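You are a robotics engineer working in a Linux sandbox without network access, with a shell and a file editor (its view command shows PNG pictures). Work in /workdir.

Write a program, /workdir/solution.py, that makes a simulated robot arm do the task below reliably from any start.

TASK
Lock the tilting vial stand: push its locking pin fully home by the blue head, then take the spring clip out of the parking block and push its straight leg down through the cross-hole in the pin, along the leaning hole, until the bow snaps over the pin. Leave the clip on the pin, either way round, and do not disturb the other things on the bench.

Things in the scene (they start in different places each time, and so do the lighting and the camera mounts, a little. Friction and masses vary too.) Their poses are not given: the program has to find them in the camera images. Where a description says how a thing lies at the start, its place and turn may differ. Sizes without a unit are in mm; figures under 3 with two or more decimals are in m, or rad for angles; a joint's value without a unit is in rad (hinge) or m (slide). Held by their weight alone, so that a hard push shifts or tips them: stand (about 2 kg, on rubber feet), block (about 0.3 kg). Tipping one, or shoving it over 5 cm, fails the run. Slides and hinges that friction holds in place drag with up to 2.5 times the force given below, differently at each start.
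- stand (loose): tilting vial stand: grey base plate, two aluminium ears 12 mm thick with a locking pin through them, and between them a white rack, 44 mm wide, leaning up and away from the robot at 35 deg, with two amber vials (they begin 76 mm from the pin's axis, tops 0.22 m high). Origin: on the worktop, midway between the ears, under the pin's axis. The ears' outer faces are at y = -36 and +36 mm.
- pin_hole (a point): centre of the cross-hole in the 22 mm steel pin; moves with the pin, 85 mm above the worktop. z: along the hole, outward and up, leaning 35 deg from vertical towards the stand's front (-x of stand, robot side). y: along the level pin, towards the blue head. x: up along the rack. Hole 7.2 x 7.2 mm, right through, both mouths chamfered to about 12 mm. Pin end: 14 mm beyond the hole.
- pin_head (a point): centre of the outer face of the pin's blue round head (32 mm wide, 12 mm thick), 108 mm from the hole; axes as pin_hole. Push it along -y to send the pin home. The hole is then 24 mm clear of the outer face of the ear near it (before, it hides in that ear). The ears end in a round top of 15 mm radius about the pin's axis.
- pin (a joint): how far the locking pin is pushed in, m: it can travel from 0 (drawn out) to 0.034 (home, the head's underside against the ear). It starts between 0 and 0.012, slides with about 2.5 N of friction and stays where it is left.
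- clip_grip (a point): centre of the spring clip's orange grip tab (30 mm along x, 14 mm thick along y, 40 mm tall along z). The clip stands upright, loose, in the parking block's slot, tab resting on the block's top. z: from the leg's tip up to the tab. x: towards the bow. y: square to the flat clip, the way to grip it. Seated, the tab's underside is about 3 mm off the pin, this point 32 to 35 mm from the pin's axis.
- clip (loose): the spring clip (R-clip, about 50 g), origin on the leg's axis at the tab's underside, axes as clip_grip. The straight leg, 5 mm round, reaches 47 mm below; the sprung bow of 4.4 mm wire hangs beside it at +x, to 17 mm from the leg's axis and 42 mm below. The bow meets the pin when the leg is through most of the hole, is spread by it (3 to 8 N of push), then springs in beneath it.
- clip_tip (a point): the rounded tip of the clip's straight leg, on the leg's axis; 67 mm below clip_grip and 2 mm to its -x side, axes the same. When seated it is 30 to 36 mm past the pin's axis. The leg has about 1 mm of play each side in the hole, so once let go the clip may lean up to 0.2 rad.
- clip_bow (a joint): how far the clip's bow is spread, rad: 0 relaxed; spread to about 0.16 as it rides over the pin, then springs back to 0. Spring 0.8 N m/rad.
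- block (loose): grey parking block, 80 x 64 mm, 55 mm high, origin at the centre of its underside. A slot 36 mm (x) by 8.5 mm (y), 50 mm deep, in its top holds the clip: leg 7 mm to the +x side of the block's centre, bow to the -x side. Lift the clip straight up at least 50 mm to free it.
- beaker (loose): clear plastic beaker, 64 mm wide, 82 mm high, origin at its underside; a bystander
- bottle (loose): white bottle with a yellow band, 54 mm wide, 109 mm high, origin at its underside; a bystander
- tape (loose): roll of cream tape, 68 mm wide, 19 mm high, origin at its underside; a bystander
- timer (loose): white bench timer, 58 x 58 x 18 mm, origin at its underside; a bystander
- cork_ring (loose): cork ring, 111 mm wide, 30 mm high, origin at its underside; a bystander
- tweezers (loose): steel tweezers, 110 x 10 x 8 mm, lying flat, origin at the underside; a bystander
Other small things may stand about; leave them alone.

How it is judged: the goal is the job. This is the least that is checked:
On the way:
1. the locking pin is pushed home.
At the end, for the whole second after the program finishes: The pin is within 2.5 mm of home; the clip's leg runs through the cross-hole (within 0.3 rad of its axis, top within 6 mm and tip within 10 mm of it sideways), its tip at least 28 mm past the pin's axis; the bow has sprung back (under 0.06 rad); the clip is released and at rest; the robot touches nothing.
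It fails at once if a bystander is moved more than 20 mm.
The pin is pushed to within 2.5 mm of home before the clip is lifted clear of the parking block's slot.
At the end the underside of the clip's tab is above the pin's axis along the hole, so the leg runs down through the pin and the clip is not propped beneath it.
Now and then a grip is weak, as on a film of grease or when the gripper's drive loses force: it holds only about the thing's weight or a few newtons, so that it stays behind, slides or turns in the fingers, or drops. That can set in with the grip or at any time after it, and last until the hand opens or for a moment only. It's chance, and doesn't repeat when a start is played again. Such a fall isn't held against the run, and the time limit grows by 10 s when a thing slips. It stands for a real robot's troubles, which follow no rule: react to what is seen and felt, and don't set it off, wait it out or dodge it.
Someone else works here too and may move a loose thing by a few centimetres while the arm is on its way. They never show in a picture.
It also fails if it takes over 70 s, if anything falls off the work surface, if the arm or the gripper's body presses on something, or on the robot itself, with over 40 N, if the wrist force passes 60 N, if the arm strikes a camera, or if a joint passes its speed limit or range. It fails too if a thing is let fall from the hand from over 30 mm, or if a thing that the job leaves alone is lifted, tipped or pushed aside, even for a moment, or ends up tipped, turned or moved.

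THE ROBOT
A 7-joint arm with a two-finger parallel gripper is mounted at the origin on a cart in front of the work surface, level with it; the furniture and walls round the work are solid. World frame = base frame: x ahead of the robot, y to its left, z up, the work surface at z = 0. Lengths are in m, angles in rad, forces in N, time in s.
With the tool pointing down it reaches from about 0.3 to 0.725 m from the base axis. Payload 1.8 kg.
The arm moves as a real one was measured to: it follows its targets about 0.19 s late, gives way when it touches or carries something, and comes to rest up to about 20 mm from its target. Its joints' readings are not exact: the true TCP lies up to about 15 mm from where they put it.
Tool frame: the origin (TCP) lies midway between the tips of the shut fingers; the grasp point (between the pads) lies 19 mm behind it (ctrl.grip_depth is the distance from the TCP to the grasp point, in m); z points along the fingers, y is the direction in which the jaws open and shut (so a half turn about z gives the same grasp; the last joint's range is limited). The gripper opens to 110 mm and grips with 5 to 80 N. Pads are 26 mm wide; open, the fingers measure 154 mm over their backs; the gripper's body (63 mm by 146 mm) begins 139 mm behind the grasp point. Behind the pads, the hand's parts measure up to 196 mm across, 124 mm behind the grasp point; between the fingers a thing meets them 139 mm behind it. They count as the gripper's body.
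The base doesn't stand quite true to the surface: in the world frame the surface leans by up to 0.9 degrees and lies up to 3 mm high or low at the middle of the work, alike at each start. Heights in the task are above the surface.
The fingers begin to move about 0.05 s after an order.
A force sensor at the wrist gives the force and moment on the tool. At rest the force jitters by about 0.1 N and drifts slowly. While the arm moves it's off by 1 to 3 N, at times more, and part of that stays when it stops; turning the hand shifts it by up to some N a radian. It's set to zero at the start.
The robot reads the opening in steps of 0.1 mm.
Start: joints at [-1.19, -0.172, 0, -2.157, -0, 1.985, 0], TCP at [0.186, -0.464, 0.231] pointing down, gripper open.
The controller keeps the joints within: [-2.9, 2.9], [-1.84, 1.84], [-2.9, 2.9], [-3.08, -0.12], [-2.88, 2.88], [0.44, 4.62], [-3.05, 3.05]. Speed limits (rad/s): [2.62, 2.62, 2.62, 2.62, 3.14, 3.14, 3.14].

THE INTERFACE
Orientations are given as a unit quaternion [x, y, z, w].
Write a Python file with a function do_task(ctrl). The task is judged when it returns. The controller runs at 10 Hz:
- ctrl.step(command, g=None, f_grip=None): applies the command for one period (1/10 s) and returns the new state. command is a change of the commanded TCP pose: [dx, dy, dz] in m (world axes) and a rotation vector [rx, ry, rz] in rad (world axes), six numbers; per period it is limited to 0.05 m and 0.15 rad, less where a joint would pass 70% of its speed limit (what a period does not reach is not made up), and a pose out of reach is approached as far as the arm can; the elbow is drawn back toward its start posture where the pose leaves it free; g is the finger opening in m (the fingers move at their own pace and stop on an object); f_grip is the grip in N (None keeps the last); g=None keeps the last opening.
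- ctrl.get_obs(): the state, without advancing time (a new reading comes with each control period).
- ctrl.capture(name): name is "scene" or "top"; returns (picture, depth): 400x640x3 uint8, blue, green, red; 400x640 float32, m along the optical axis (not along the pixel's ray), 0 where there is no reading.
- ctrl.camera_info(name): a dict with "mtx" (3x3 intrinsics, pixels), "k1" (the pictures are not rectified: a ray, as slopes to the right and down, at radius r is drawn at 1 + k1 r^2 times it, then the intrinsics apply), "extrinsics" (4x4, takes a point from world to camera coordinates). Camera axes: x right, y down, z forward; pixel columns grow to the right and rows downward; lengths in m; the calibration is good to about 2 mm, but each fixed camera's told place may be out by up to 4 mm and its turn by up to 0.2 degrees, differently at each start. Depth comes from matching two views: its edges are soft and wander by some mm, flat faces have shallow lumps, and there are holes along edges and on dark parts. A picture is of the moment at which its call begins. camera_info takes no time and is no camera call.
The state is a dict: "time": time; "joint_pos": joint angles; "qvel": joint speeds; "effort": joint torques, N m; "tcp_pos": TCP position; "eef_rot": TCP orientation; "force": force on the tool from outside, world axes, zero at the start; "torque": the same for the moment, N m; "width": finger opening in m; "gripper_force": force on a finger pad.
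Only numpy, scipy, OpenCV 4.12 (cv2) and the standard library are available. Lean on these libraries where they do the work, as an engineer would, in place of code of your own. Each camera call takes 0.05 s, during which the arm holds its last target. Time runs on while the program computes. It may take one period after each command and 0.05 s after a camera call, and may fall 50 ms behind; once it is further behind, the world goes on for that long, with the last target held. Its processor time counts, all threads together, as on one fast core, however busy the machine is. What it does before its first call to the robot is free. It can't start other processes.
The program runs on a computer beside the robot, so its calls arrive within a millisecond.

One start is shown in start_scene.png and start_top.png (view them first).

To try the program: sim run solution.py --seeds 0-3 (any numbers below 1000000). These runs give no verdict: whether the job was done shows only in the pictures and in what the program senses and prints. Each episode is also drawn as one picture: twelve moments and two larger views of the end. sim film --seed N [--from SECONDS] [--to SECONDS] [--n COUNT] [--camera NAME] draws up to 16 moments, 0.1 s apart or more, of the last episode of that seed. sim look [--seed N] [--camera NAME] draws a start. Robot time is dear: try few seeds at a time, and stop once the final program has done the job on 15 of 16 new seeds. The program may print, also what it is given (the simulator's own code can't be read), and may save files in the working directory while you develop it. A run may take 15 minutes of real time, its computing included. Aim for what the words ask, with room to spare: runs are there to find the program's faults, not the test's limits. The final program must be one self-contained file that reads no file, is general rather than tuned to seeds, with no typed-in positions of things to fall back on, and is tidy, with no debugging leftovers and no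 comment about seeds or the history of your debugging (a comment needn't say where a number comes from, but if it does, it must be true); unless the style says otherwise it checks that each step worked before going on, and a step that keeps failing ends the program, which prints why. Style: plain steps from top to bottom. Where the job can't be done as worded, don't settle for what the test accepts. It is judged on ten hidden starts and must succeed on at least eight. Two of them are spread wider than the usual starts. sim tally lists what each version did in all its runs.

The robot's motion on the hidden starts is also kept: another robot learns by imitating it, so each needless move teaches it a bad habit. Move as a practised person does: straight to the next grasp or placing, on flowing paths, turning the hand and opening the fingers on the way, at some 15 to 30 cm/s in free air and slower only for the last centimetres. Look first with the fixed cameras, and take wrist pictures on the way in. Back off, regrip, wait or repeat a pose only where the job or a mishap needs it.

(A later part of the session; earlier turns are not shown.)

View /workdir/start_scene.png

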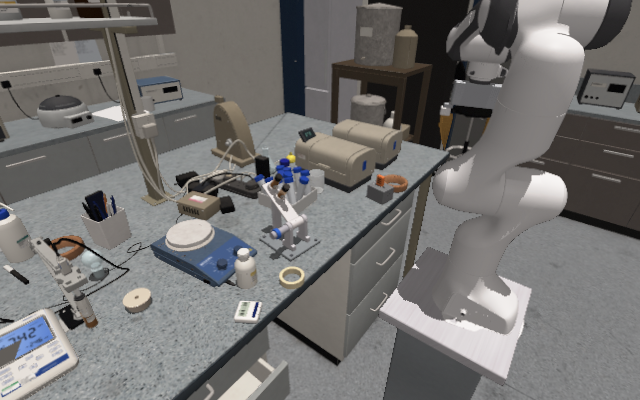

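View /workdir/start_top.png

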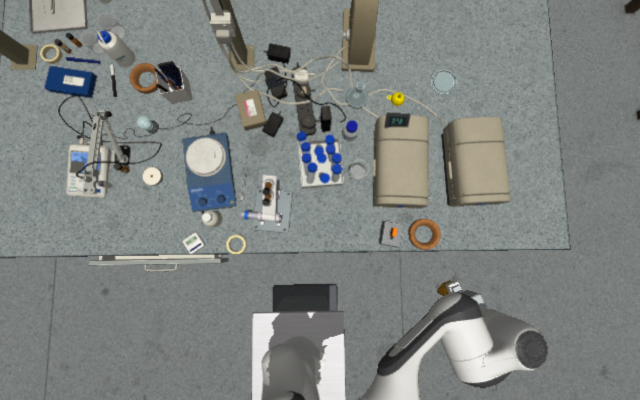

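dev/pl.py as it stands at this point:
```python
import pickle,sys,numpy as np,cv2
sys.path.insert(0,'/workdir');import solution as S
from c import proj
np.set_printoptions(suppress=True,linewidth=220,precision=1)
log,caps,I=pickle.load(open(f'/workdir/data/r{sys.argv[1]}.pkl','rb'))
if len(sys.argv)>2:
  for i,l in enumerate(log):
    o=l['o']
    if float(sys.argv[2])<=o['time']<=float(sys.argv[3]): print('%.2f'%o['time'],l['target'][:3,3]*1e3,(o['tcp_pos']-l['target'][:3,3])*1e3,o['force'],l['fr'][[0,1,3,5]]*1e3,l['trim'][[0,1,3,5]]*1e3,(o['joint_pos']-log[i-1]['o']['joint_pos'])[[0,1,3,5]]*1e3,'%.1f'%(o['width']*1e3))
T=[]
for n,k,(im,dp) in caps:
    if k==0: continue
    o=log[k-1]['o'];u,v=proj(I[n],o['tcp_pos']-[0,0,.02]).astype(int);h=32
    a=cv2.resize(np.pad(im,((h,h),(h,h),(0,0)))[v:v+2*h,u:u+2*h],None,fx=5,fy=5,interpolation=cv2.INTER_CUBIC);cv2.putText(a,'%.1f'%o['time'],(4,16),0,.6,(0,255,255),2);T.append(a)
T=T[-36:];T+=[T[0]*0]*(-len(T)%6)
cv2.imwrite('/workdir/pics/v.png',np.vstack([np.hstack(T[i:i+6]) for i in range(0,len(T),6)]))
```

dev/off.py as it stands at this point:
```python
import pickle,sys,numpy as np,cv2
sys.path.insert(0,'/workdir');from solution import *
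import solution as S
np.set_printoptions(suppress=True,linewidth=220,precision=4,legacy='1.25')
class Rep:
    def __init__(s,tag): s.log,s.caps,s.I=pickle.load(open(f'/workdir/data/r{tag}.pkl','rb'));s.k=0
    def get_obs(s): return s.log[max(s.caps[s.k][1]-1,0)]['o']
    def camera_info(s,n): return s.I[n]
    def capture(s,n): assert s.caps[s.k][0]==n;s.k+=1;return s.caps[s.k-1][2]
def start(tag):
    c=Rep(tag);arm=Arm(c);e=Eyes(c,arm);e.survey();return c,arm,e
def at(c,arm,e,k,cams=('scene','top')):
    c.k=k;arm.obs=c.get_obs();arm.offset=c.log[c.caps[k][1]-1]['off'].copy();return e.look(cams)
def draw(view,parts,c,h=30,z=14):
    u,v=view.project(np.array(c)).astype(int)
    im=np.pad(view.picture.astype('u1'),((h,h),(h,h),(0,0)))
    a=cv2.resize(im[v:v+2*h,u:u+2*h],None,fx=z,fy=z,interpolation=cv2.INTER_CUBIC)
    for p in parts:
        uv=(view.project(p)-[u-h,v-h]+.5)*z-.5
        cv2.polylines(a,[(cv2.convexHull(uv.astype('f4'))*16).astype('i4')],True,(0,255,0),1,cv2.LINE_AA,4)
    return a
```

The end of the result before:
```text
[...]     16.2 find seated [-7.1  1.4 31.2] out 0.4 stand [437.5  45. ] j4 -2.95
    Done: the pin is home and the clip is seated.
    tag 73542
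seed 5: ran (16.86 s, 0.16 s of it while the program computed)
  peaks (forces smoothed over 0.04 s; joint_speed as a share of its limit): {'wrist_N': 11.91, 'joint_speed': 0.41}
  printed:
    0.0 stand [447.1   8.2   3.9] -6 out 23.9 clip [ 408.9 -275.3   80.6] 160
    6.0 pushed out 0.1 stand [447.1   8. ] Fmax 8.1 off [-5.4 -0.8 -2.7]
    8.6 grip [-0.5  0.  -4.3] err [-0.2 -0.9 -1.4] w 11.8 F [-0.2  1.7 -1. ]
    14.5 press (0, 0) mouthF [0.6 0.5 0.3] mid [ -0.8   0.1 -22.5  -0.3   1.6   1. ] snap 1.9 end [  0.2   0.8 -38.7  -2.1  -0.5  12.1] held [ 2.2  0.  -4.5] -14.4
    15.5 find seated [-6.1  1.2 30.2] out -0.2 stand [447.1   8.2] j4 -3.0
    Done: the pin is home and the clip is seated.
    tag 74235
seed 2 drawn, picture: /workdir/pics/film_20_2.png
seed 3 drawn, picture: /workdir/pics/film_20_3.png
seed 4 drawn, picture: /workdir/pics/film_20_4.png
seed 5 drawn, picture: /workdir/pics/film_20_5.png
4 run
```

```bash
cd /workdir; grep -v press data/r61596.txt; python3 dev/pl.py 61596; sim run dev/rec.py --seeds 6-13 | grep -v drawn
```

View /workdir/pics/v.png

```text
0.0 survey [  0.1 -18.   -1.  142.4   2.2  -3.7  -1.5  -0.1] {'head': 0.89, 'all': 0.85}
0.0 fit_block [ -0.8   0.   -0.7 127.2  -5.2] {'tab': 1.0, 'all': 0.89}
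0.0 fit_block [  -1.8    2.1   -0.2 -143.4   -5.5] {'tab': 0.5, 'all': 0.47}
0.0 stand [528.1 106.    1.9] 2 out 30.2 clip [ 457.4 -196.2   78.5] 173
3.6 fit_stand [ -5.1  -0.7 -19.6   0.6] {'head': 0.08, 'all': 0.33}
3.6 fit_stand [ 7.2 -5.   1.6  0.6] {'head': 0.91, 'all': 0.8}
3.6 find_hand [-2.7 -7.7 -4.6] {'all': 0.82}
4.7 find_hand [ 0.3 -1.3  0.4] {'all': 0.81}
7.5 fit_stand [-0.1 -0.3  3.4  0.9] {'head': 0.95, 'all': 0.81}
7.5 pushed out 0.9 stand [515.3 127. ] Fmax 8.5 off [-2.4 -9.  -4.2]
7.5 fit_block [ 0.  -0.1 -0.   4.1 -5.2] {'tab': 1.0, 'all': 0.89}
9.1 find_hand [ 5.1  4.9 -2.4] {'all': 0.71}
9.1 fit_block [  1.2   0.5  -0.  -40.8  -4.1] {'tab': 1.0, 'all': 0.5}
10.2 grip [-0.2  0.  -4. ] err [ 0.2 -1.9 -1.1] w 11.7 F [-1.   0.8 -0.4]
10.7 fit_from [ 0.1  1.  -1.3 -0.9 -1.4 -0.1] {'tab': 0.61, 'all': 0.62}
10.7 match 0.23
10.7 fit_from [  0.5   0.4  -0.   -2.    0.  122.2] {'tab': 0.85, 'all': 0.68}
12.3 fit_stand [ 0.1  0.1 -0.2 -0.1] {'head': 0.92, 'all': 0.88}
12.3 fit_from [-4.8 -0.1 -0.   0.7  1.7 -0.4] {'tab': 0.76, 'all': 0.78}
12.9 fit_stand [ 0.   0.1 -1.6 -0.2] {'head': 0.95, 'all': 0.88}
12.9 fit_from [-1.4  1.   0.4  0.1  1.3  0.2] {'tab': 1.0, 'all': 0.83}
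16.1 fit_from [-0.8 -0.8  0.5 -0.1  0.7  0.3] {'tab': 1.0, 'all': 0.87}
17.1 fit_stand [-0.1 -0.   1.   0.2] {'head': 0.92, 'all': 0.89}
17.1 match 0.85
17.1 find_clip_on_pin [ -0.7   1.8   1.9 -19.3   0.6   8.2] {'tab': 0.97, 'all': 0.97}
17.1 find seated [-7.   1.8 31.1] out 0.8 stand [515.3 127.1] j4 -2.9
seed 6: ran (17.75 s, 0.25 s of it while the program computed)
  peaks (forces smoothed over 0.04 s; joint_speed as a share of its limit): {'wrist_N': 11.45, 'joint_speed': 0.35}
  printed:
    0.0 stand [509.4  48.1   5.3] 2 out 29.7 clip [ 483.  -223.2   80.9] -150
    6.8 pushed out 0.2 stand [509.3  48.2] Fmax 6.5 off [-3.  -5.9 -0.9]
    9.4 grip [-0.4  0.  -4.4] err [ 1.5 -1.4 -1.5] w 11.8 F [-0.1  1.  -0.5]
    15.3 press (0, 0) mouthF [0.3 0.3 0.7] mid [  0.3   1.4 -22.3  -0.2   0.4   1.1] snap 2.8 end [  0.4   0.4 -39.6  -1.2   0.   13.7] held [-0.1 -0.  -5.3] -10.0
    16.3 find seated [-6.5  1.1 30.6] out 0.3 stand [509.4  48.1] j4 -2.91
    Done: the pin is home and the clip is seated.
    tag 52376
seed 7: ran (18.49 s, 0.19 s of it while the program computed)
  peaks (forces smoothed over 0.04 s; joint_speed as a share of its limit): {'wrist_N': 10.19, 'joint_speed': 0.41}
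  printed:
    0.0 stand [608.1 110.9   0.7] -8 out 28.8 clip [ 431.  -129.7   77.7] -152
    7.0 pushed out -0.3 stand [608.  110.9] Fmax 4.8 off [-3.4 -2.1 -4.1]
    9.7 grip [-0.1  0.  -2. ] err [ 0.7 -1.   0.9] w 11.8 F [-0.2 -0.5  0. ]
    16.1 press (0, 0) mouthF [1.1 0.8 2.2] mid [  0.4   0.1 -21.4   0.1   0.4   0.8] snap 2.2 end [  0.4   0.3 -37.4  -1.7  -1.2  10.6] held [ 2.6  0.  -3. ] -10.1
    17.1 find seated [-6.8  1.2 30.5] out -0.2 stand [608.  110.7] j4 -2.75
    Done: the pin is home and the clip is seated.
    tag 02423
seed 8: ran (16.74 s, 0.14 s of it while the program computed)
  peaks (forces smoothed over 0.04 s; joint_speed as a share of its limit): {'wrist_N': 12.49, 'joint_speed': 0.41}
  printed:
    0.0 stand [435.7  27.8   6.5] 14 out 31.7 clip [ 444.6 -166.1   81.6] -151
    6.3 pushed out 0.5 stand [436.3  27.1] Fmax 9.8 off [-5.6 -2.4  1.1]
    8.8 grip [-0.7  0.  -4.6] err [ 1.2 -0.6 -1.9] w 11.9 F [-0.4  0.4 -0.6]
    14.3 press (0, 0) mouthF [0.5 0.4 0.5] mid [  0.5   0.1 -22.7   0.6  -0.    0.8] snap 1.8 end [  0.8   0.1 -38.8  -1.2   2.1  12.3] held [ 0.3  0.  -5.3] -12.8
    15.3 find seated [-6.7  0.3 30.3] out 0.4 stand [436.2  27.1] j4 -3.01
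    Done: the pin is home and the clip is seated.
    tag 92995
seed 9: ran (19.22 s, 0.33 s of it while the program computed)
  peaks (forces smoothed over 0.04 s; joint_speed as a share of its limit): {'wrist_N': 11.34, 'joint_speed': 0.33}; upsets: ['stand was moved 22 mm at 3.1 s']
  printed:
    0.0 stand [566.1 101.    1.8] -8 out 29.9 clip [ 446.3 -288.7   79. ] 166
    7.1 pushed out 0.8 stand [547.2  90.5] Fmax 6.0 off [ 0.3 -2.3 -0.6]
    10.1 grip [-0.   0.  -3.6] err [ 0.2 -0.6 -0.9] w 11.8 F [-0.6  0.1  1. ]
    16.8 press (0, 0) mouthF [0.9 0.8 1.4] mid [ -0.9   0.7 -22.6  -0.    0.4   0.7] snap 2.0 end [ -0.6   0.8 -36.5  -2.4  -0.4  12. ] held [ 2.   0.  -5.5] -10.3
    17.8 find seated [-6.9  1.1 31.5] out 0.3 stand [547.1  90.5] j4 -2.82
    Done: the pin is home and the clip is seated.
    tag 40979
seed 10: ran (17.87 s, 0.17 s of it while the program computed)
  peaks (forces smoothed over 0.04 s; joint_speed as a share of its limit): {'wrist_N': 12.48, 'joint_speed': 0.41}
  printed:
    0.0 stand [455.5  -4.3   2.5] -12 out 26.6 clip [ 446.7 -311.2   77.6] 167
    6.5 pushed out -0.9 stand [455.4  -4.1] Fmax 7.9 off [-3.2 -2.  -4.5]
    9.2 grip [-1.2  0.  -4.6] err [ 1.1 -0.6 -1.9] w 11.8 F [-0.2  1.2 -0.9]
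    15.5 press (0, 0) mouthF [0.5 0.3 0.5] mid [ -1.5  -0.3 -22.6  -0.8   0.2   0.6] snap 1.3 end [ -0.5   0.2 -39.3  -1.9  -0.1  13.5] held [ 2.1 -0.  -6.1] -13.0
    16.5 find seated [-7.   1.4 30.2] out -0.6 stand [455.5  -4.3] j4 -3.01
    Done: the pin is home and the clip is seated.
    tag 10117
seed 11: ran (16.57 s, 0.17 s of it while the program computed)
  peaks (forces smoothed over 0.04 s; joint_speed as a share of its limit): {'wrist_N': 11.72, 'joint_speed': 0.49}
  printed:
    0.0 stand [448.7  35.    2.5] -13 out 25.2 clip [ 477.1 -148.4   77.3] 175
    6.3 pushed out -0.8 stand [448.7  35.1] Fmax 6.0 off [-9.7 -4.3 -5.5]
    8.7 grip [-0.3  0.  -4.3] err [-0.3 -2.7 -1.3] w 11.8 F [-0.3  0.1  0.4]
    14.2 press (0, 0) mouthF [0.3 0.2 0.3] mid [ -1.1   0.3 -22.3  -0.8   1.1   0.6] snap 2.2 end [ -0.3   0.5 -36.8  -0.9   0.    8.9] held [ 2.7  0.  -5.5] -15.7
    15.2 find seated [-7.1  1.2 31.4] out -1.0 stand [448.6  35.3] j4 -2.95
    Done: the pin is home and the clip is seated.
    tag 72958
seed 12: ran (17.97 s, 0.27 s of it while the program computed)
  peaks (forces smoothed over 0.04 s; joint_speed as a share of its limit): {'wrist_N': 12.05, 'joint_speed': 0.52}
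  printed:
    0.0 stand [426.5  43.    4.8] -9 out 33.1 clip [ 509.  -179.5   79.2] 161
    7.1 pushed out 0.3 stand [428.1  34.6] Fmax 8.8 off [-2.9 -2.3 -3. ]
    9.8 grip [-1.7  0.  -4.5] err [ 0.4 -2.4 -2. ] w 11.8 F [-0.6  0.8 -0.3]
    15.6 press (0, 0) mouthF [0.4 0.5 0.7] mid [ -2.6   0.4 -23.2  -1.2  -0.1   0. ] snap 2.4 end [ -1.6   0.7 -38.6  -2.7   0.4  12.5] held [ 1.3  0.  -5.4] -18.4
    16.6 find seated [-6.4  1.6 31.3] out 0.3 stand [428.2  34.6] j4 -2.98
    Done: the pin is home and the clip is seated.
    tag 50557
seed 13: ran (19.47 s, 0.27 s of it while the program computed)
  peaks (forces smoothed over 0.04 s; joint_speed as a share of its limit): {'wrist_N': 18.02, 'joint_speed': 0.5}; upsets: ['stand was moved 32 mm at 2.3 s']
  printed:
    0.0 stand [467.2 100.2   4.5] -7 out 25.2 clip [ 472.6 -193.8   80. ] -177
    7.1 pushed out 0.7 stand [449.6  73. ] Fmax 7.0 off [-0.4 -5.  -3.3]
    9.7 grip [-1.   0.  -4.6] err [ 1.1 -0.6 -1.7] w 11.8 F [ 0.2 -0.4  0.3]
    17.1 press (0, 0) mouthF [0.6 1.3 0.8] mid [  0.4  -2.  -21.7  -0.1  -0.7   1.7] snap 1.9 end [  0.3  -1.2 -42.3   0.1  -0.7   0.4] held [ 2.9 -0.   2.6] -7.1
    18.1 find seated [-6.4  0.8 29.8] out 0.4 stand [449.6  73.3] j4 -3.07
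    Done: the pin is home and the clip is seated.
    tag 75698
8 run
```

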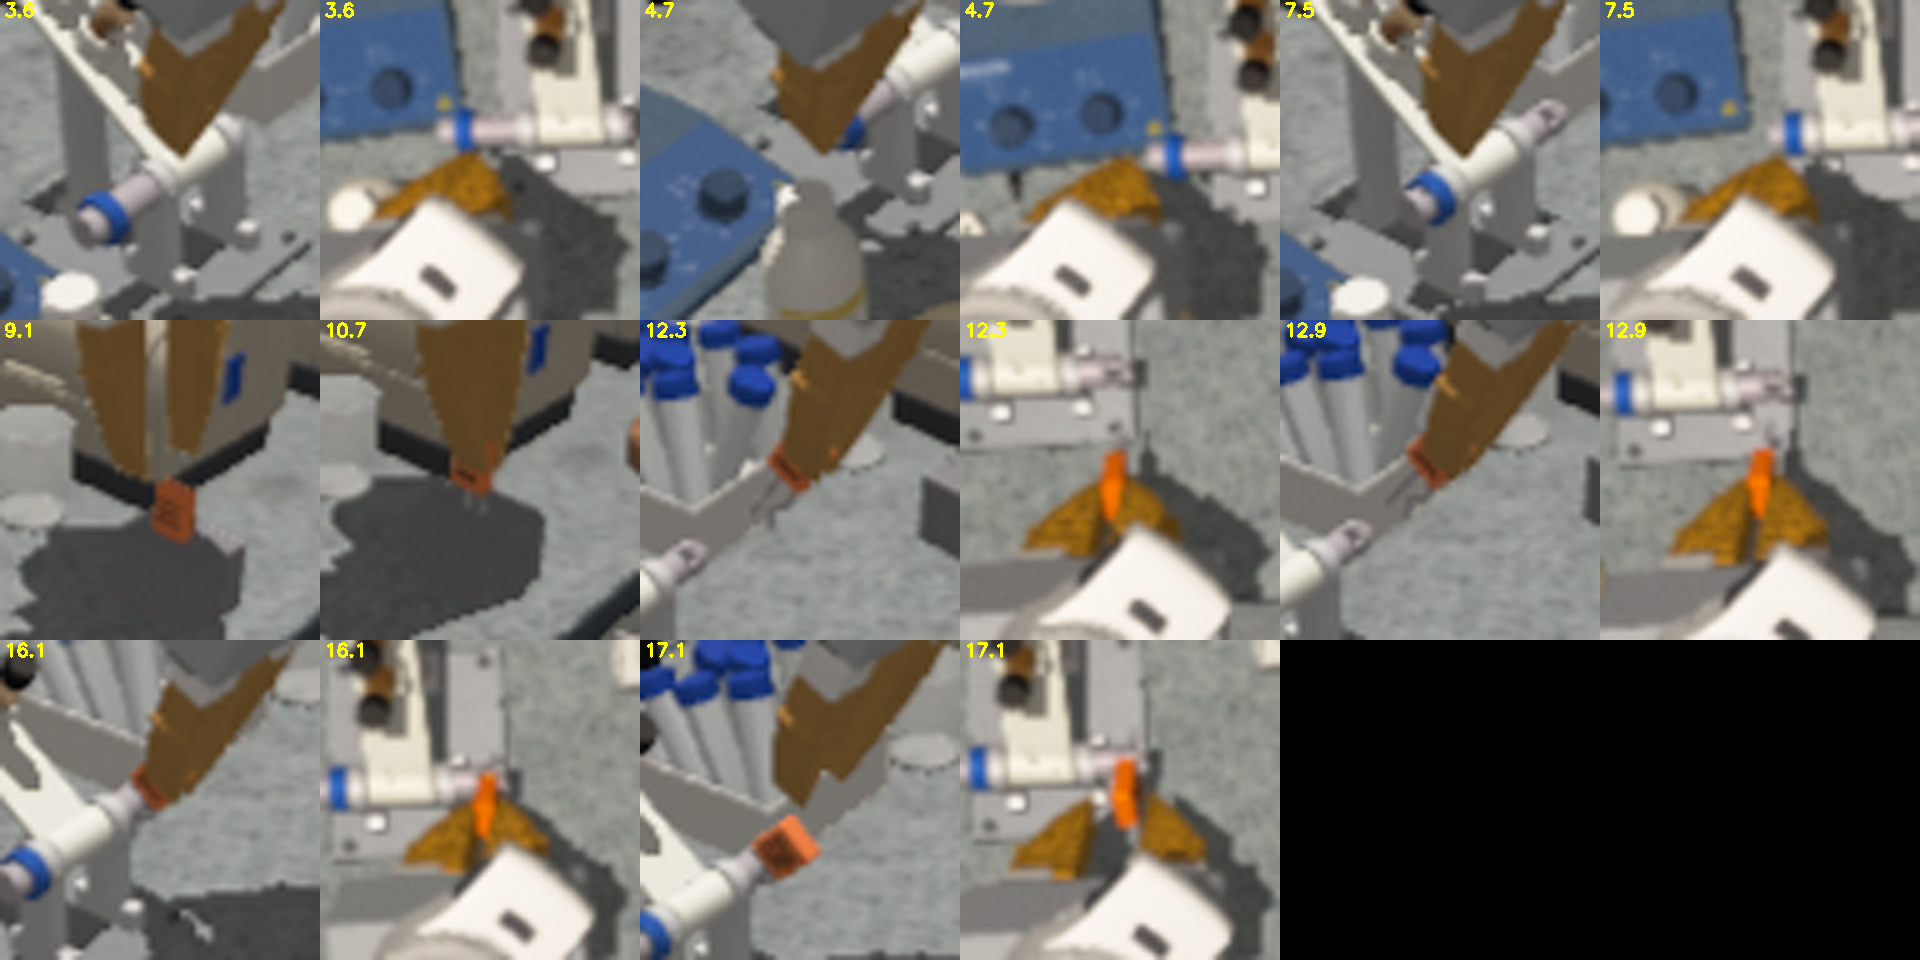

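```bash
cd /workdir; cat data/r75698.txt | sed -n '12,70p'; grep -h -B1 -A1 'match' data/r*.txt | grep -v -e find -e fit_stand -e '^--' | grep -B1 -A1 'match 0.[0-5]'; cat > dev/pp.py <<'E'
from off import *
for t in sys.argv[1:]:
    c,arm,e=start(t);print(t)
    for l in c.log:
        if l['stack'][2]=='push_pin' and l['stack'][1]=='toward' or (l['stack'][2:4]==['go','push_pin'] and 5.3<l['o']['time']<6.5):
            o=l['o'];print('%.1f'%o['time'],l['stack'][2],(place(np.linalg.inv(e.stand),o['tcp_pos']+l['off'])*1e3).round(1),(place(np.linalg.inv(e.stand),l['target'][:3,3]+l['off'])[1]*1e3).round(1),((o['force']-l['bias'])@e.stand[:3,:3]).round(1))
E
python3 dev/pp.py 50557 92995;  python3 dev/pl.py 75698
```

View /workdir/pics/v.png

```text
8.6 find_hand [ 5.   4.6 -1.6] {'all': 0.82}
8.6 fit_block [ 0.3  0.3  0.  19.6 -5.2] {'tab': 1.0, 'all': 0.98}
9.7 grip [-1.   0.  -4.6] err [ 1.1 -0.6 -1.7] w 11.8 F [ 0.2 -0.4  0.3]
10.1 fit_from [ 0.1  0.9 -1.2 -1.4 -1.4  0. ] {'tab': 0.73, 'all': 0.82}
10.1 match 0.24
10.1 fit_from [-0.8 -0.1 -0.5 -1.3 -0.2 16.8] {'tab': 0.95, 'all': 0.84}
11.7 fit_stand [ 0.1  0.2 -1.  -0.1] {'head': 0.89, 'all': 0.87}
11.7 fit_from [-2.3 -0.9 -0.8  0.6  0.3 -0.8] {'tab': 0.76, 'all': 0.73}
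12.3 fit_stand [-0.   0.  -0.1 -0.1] {'head': 0.89, 'all': 0.89}
12.3 fit_from [-0.5  0.4 -0.8 -0.  -0.6  0. ] {'tab': 0.33, 'all': 0.67}
12.3 match 0.29
12.3 fit_from [-0.5  0.1 -0.2 -0.6  0.6  5.3] {'tab': 0.7, 'all': 0.73}
17.1 press [ 3.4 12.6 16.3  0.  -0.3 -0.8]
17.1 press [ 5.2  2.4 15.2 -0.3 -1.3 -0.1]
17.1 press [ 6.1 -6.  14.  -0.4 -0.4  0.1]
17.1 press [  4.7 -10.2  12.5   0.6  -0.9   0.2]
17.1 press [  1.7 -11.   10.5   0.5  -0.4   0.1]
17.1 press [-1.5 -9.7  8.4  0.1 -0.7 -0.4]
17.1 press [-2.1 -7.7  6.4 -0.3 -0.8  0. ]
17.1 press [-1.2 -5.7  4.3  0.3 -0.8 -0. ]
17.1 press [-0.4 -4.4  1.9  0.4 -0.3 -0.2]
17.1 press [ 0.1 -3.7 -0.6  0.  -0.5 -0. ]
17.1 press [ 0.5 -3.4 -3.4 -0.2 -0.2 -0.1]
17.1 press [ 0.4 -3.4 -6.8  0.4 -0.5  0.1]
17.1 press [  0.4  -3.3 -10.5   0.4  -1.   -0.5]
17.1 press [  0.4  -3.  -14.3  -0.1  -0.6   0.7]
17.1 press [  0.5  -2.4 -18.   -0.2  -0.7   1.9]
17.1 press [  0.4  -2.  -21.7  -0.1  -0.7   1.7]
17.1 press [  0.3  -1.9 -25.6  -0.   -0.9   0.9]
17.1 press [  0.2  -1.7 -29.6   0.7  -0.1  -0.1]
17.1 press [  0.1  -1.5 -33.6   0.6  -1.1  -0.4]
17.1 press [  0.2  -1.4 -36.9   0.5  -0.5  -0.2]
17.1 press [  0.3  -1.3 -39.7   0.7  -1.1  -0.2]
17.1 press [  0.3  -1.2 -42.3   0.1  -0.7   0.4]
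17.1 press (0, 0) mouthF [0.6 1.3 0.8] mid [  0.4  -2.  -21.7  -0.1  -0.7   1.7] snap 1.9 end [  0.3  -1.2 -42.3   0.1  -0.7   0.4] held [ 2.9 -0.   2.6] -7.1
17.1 fit_from [-1.3  1.5  1.1 -0.2  2.   0.3] {'tab': 0.95, 'all': 0.82}
18.1 fit_stand [-0.1  0.1 -1.5 -0.1] {'head': 0.89, 'all': 0.9}
18.1 match 0.85
18.1 find_clip_on_pin [ -0.3   0.8   0.5  -3.8  43.6 -27.3] {'tab': 0.95, 'all': 0.95}
18.1 find seated [-6.4  0.8 29.8] out 0.4 stand [449.6  73.3] j4 -3.07
9.6 fit_from [ 1.3  1.3 -0.9 -1.1 -1.  -0.1] {'tab': 0.71, 'all': 0.7}
9.6 match 0.22
9.6 fit_from [ 0.1  0.   0.1 -1.8  0.3 15.2] {'tab': 0.9, 'all': 0.76}
11.3 fit_from [-2.8 -0.7 -1.   1.3  0.4 -0.6] {'tab': 0.56, 'all': 0.66}
11.3 match 0.22
11.3 fit_from [ -1.8   0.6  -1.1   0.8  -0.9 -30.2] {'tab': 0.7, 'all': 0.64}
--
11.4 fit_from [-2.5 -0.2  0.3  0.2  1.2 -0.2] {'tab': 0.6, 'all': 0.76}
11.4 match 0.13
11.4 fit_from [-2.7  0.4 -0.1  0.1  2.3 -5.6] {'tab': 0.66, 'all': 0.77}
--
10.7 fit_from [ 0.1  1.  -1.3 -0.9 -1.4 -0.1] {'tab': 0.61, 'all': 0.62}
10.7 match 0.23
10.7 fit_from [  0.5   0.4  -0.   -2.    0.  122.2] {'tab': 0.85, 'all': 0.68}
--
10.1 fit_from [ 0.1  0.9 -1.2 -1.4 -1.4  0. ] {'tab': 0.73, 'all': 0.82}
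10.1 match 0.24
10.1 fit_from [-0.8 -0.1 -0.5 -1.3 -0.2 16.8] {'tab': 0.95, 'all': 0.84}
12.3 fit_from [-0.5  0.4 -0.8 -0.  -0.6  0. ] {'tab': 0.33, 'all': 0.67}
12.3 match 0.29
12.3 fit_from [-0.5  0.1 -0.2 -0.6  0.6  5.3] {'tab': 0.7, 'all': 0.73}
50557
4.2 push_pin [ -4.9 106.6  83.1] 106.3 [-0.1 -0.5 -0.3]
4.3 push_pin [ -4.7 106.7  81. ] 101.3 [-0.4  0.3 -0.4]
4.4 push_pin [ -3.4 104.5  82.4] 96.3 [0.1 0.1 0.2]
4.5 push_pin [ -2.6 101.6  83.6] 91.3 [-0.  -0.2  0.9]
4.6 push_pin [-1.8 97.3 84. ] 86.4 [-0.1 -0.5  0.7]
4.7 push_pin [-1.3 95.2 84.3] 81.4 [-0.8  2.7  1. ]
4.8 push_pin [-1.5 94.7 84.7] 76.4 [-0.3  4.6  0.9]
4.9 push_pin [-1.5 94.4 85.1] 71.4 [-0.9  5.4  1.1]
5.0 push_pin [-1.4 93.5 85.4] 66.4 [-1.2  6.1  1.6]
5.1 push_pin [-1.3 90.9 85.3] 61.4 [-2.   6.2  2.3]
5.2 push_pin [-1.2 86.8 85.2] 56.4 [-3.   6.8  3.1]
5.3 push_pin [-1.2 81.9 85.2] 51.4 [-2.2  6.5  3.4]
5.4 push_pin [-1.2 76.7 85.1] 46.4 [-2.9  6.4  3.1]
5.5 push_pin [-1.1 71.5 85.1] 44.4 [-3.3  5.7  3.6]
5.6 push_pin [-1.1 66.9 85.1] 42.4 [-3.   6.   3.5]
5.7 push_pin [-1.1 63.7 85.1] 40.4 [-2.6  5.6  2.7]
5.8 push_pin [-1.1 61.5 85.1] 38.4 [-2.8  6.1  3.6]
5.9 push_pin [-1.  59.9 85.1] 36.4 [-3.2  7.9  3.8]
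6.0 push_pin [-1.  59.9 85.1] 34.4 [-3.   8.5  3.2]
6.1 push_pin [-1.  59.7 85.1] 32.4 [-3.   8.8  3.3]
6.2 push_pin [-0.6 58.1 85. ] 30.4 [-3.5  8.6  3.9]
6.3 push_pin [ 0.2 55.4 85. ] 28.4 [-3.8  8.6  4.1]
6.4 go [ 1.1 52.5 85. ] 57.6 [-2.6  5.9  3.2]
6.5 go [ 0.8 54.2 85.8] 62.1 [ 0.8 -0.6  0.1]
92995
4.2 push_pin [ -8.1 107.8  86.5] 105.4 [-0.4 -0.9 -0.2]
4.3 push_pin [ -6.8 107.6  83.7] 100.4 [ 0.2 -0.3  0. ]
4.4 push_pin [ -6.3 104.8  82.7] 95.4 [-0.4 -0.9  0.4]
4.5 push_pin [ -5.6 100.3  83.3] 90.4 [-0.2 -0.4  0.4]
4.6 push_pin [-4.9 96.1 83.9] 85.4 [-1.2  4.3  1.9]
4.7 push_pin [-4.8 94.6 83.6] 80.4 [-2.2  5.4  2.8]
4.8 push_pin [-4.7 92.4 83.6] 75.4 [-2.8  5.8  3.8]
4.9 push_pin [-4.7 89.3 83.5] 70.4 [-3.9  5.9  4.4]
5.0 push_pin [-4.6 85.8 83.5] 65.4 [-4.6  5.2  4.9]
5.1 push_pin [-4.5 82.  83.4] 60.4 [-5.1  5.2  5.2]
5.2 push_pin [-4.5 77.6 83.3] 55.4 [-5.1  5.6  5.4]
5.3 push_pin [-4.6 72.8 83.3] 50.5 [-5.6  5.5  5.7]
5.4 push_pin [-4.6 67.8 83.2] 48.5 [-4.6  5.1  5.7]
5.5 push_pin [-4.5 63.7 83.3] 46.5 [-6.1  9.8  6.2]
5.6 go [-4.  63.3 83.1] 65.3 [-6.9  7.4  7.6]
5.7 go [-4.4 64.5 83.4] 68.4 [-1.6  0.7  1.5]
5.8 go [-6.3 67.1 86.2] 72.2 [ 0.1 -1.  -0.5]
5.9 go [-10.4  72.   93.6] 70.0 [-0.2 -1.  -0.4]
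6.0 go [-14.1  75.8 106.5] 62.0 [-1.  -0.6 -0.3]
6.1 go [-17.5  74.3 121.5] 48.3 [-0.4  0.1  0.3]
6.2 go [-21.5  65.2 135.8] 29.4 [-0.5  0.9  1.8]
6.3 go [-26.4  48.9 146.8] 6.6 [1.3 1.2 1.4]
```

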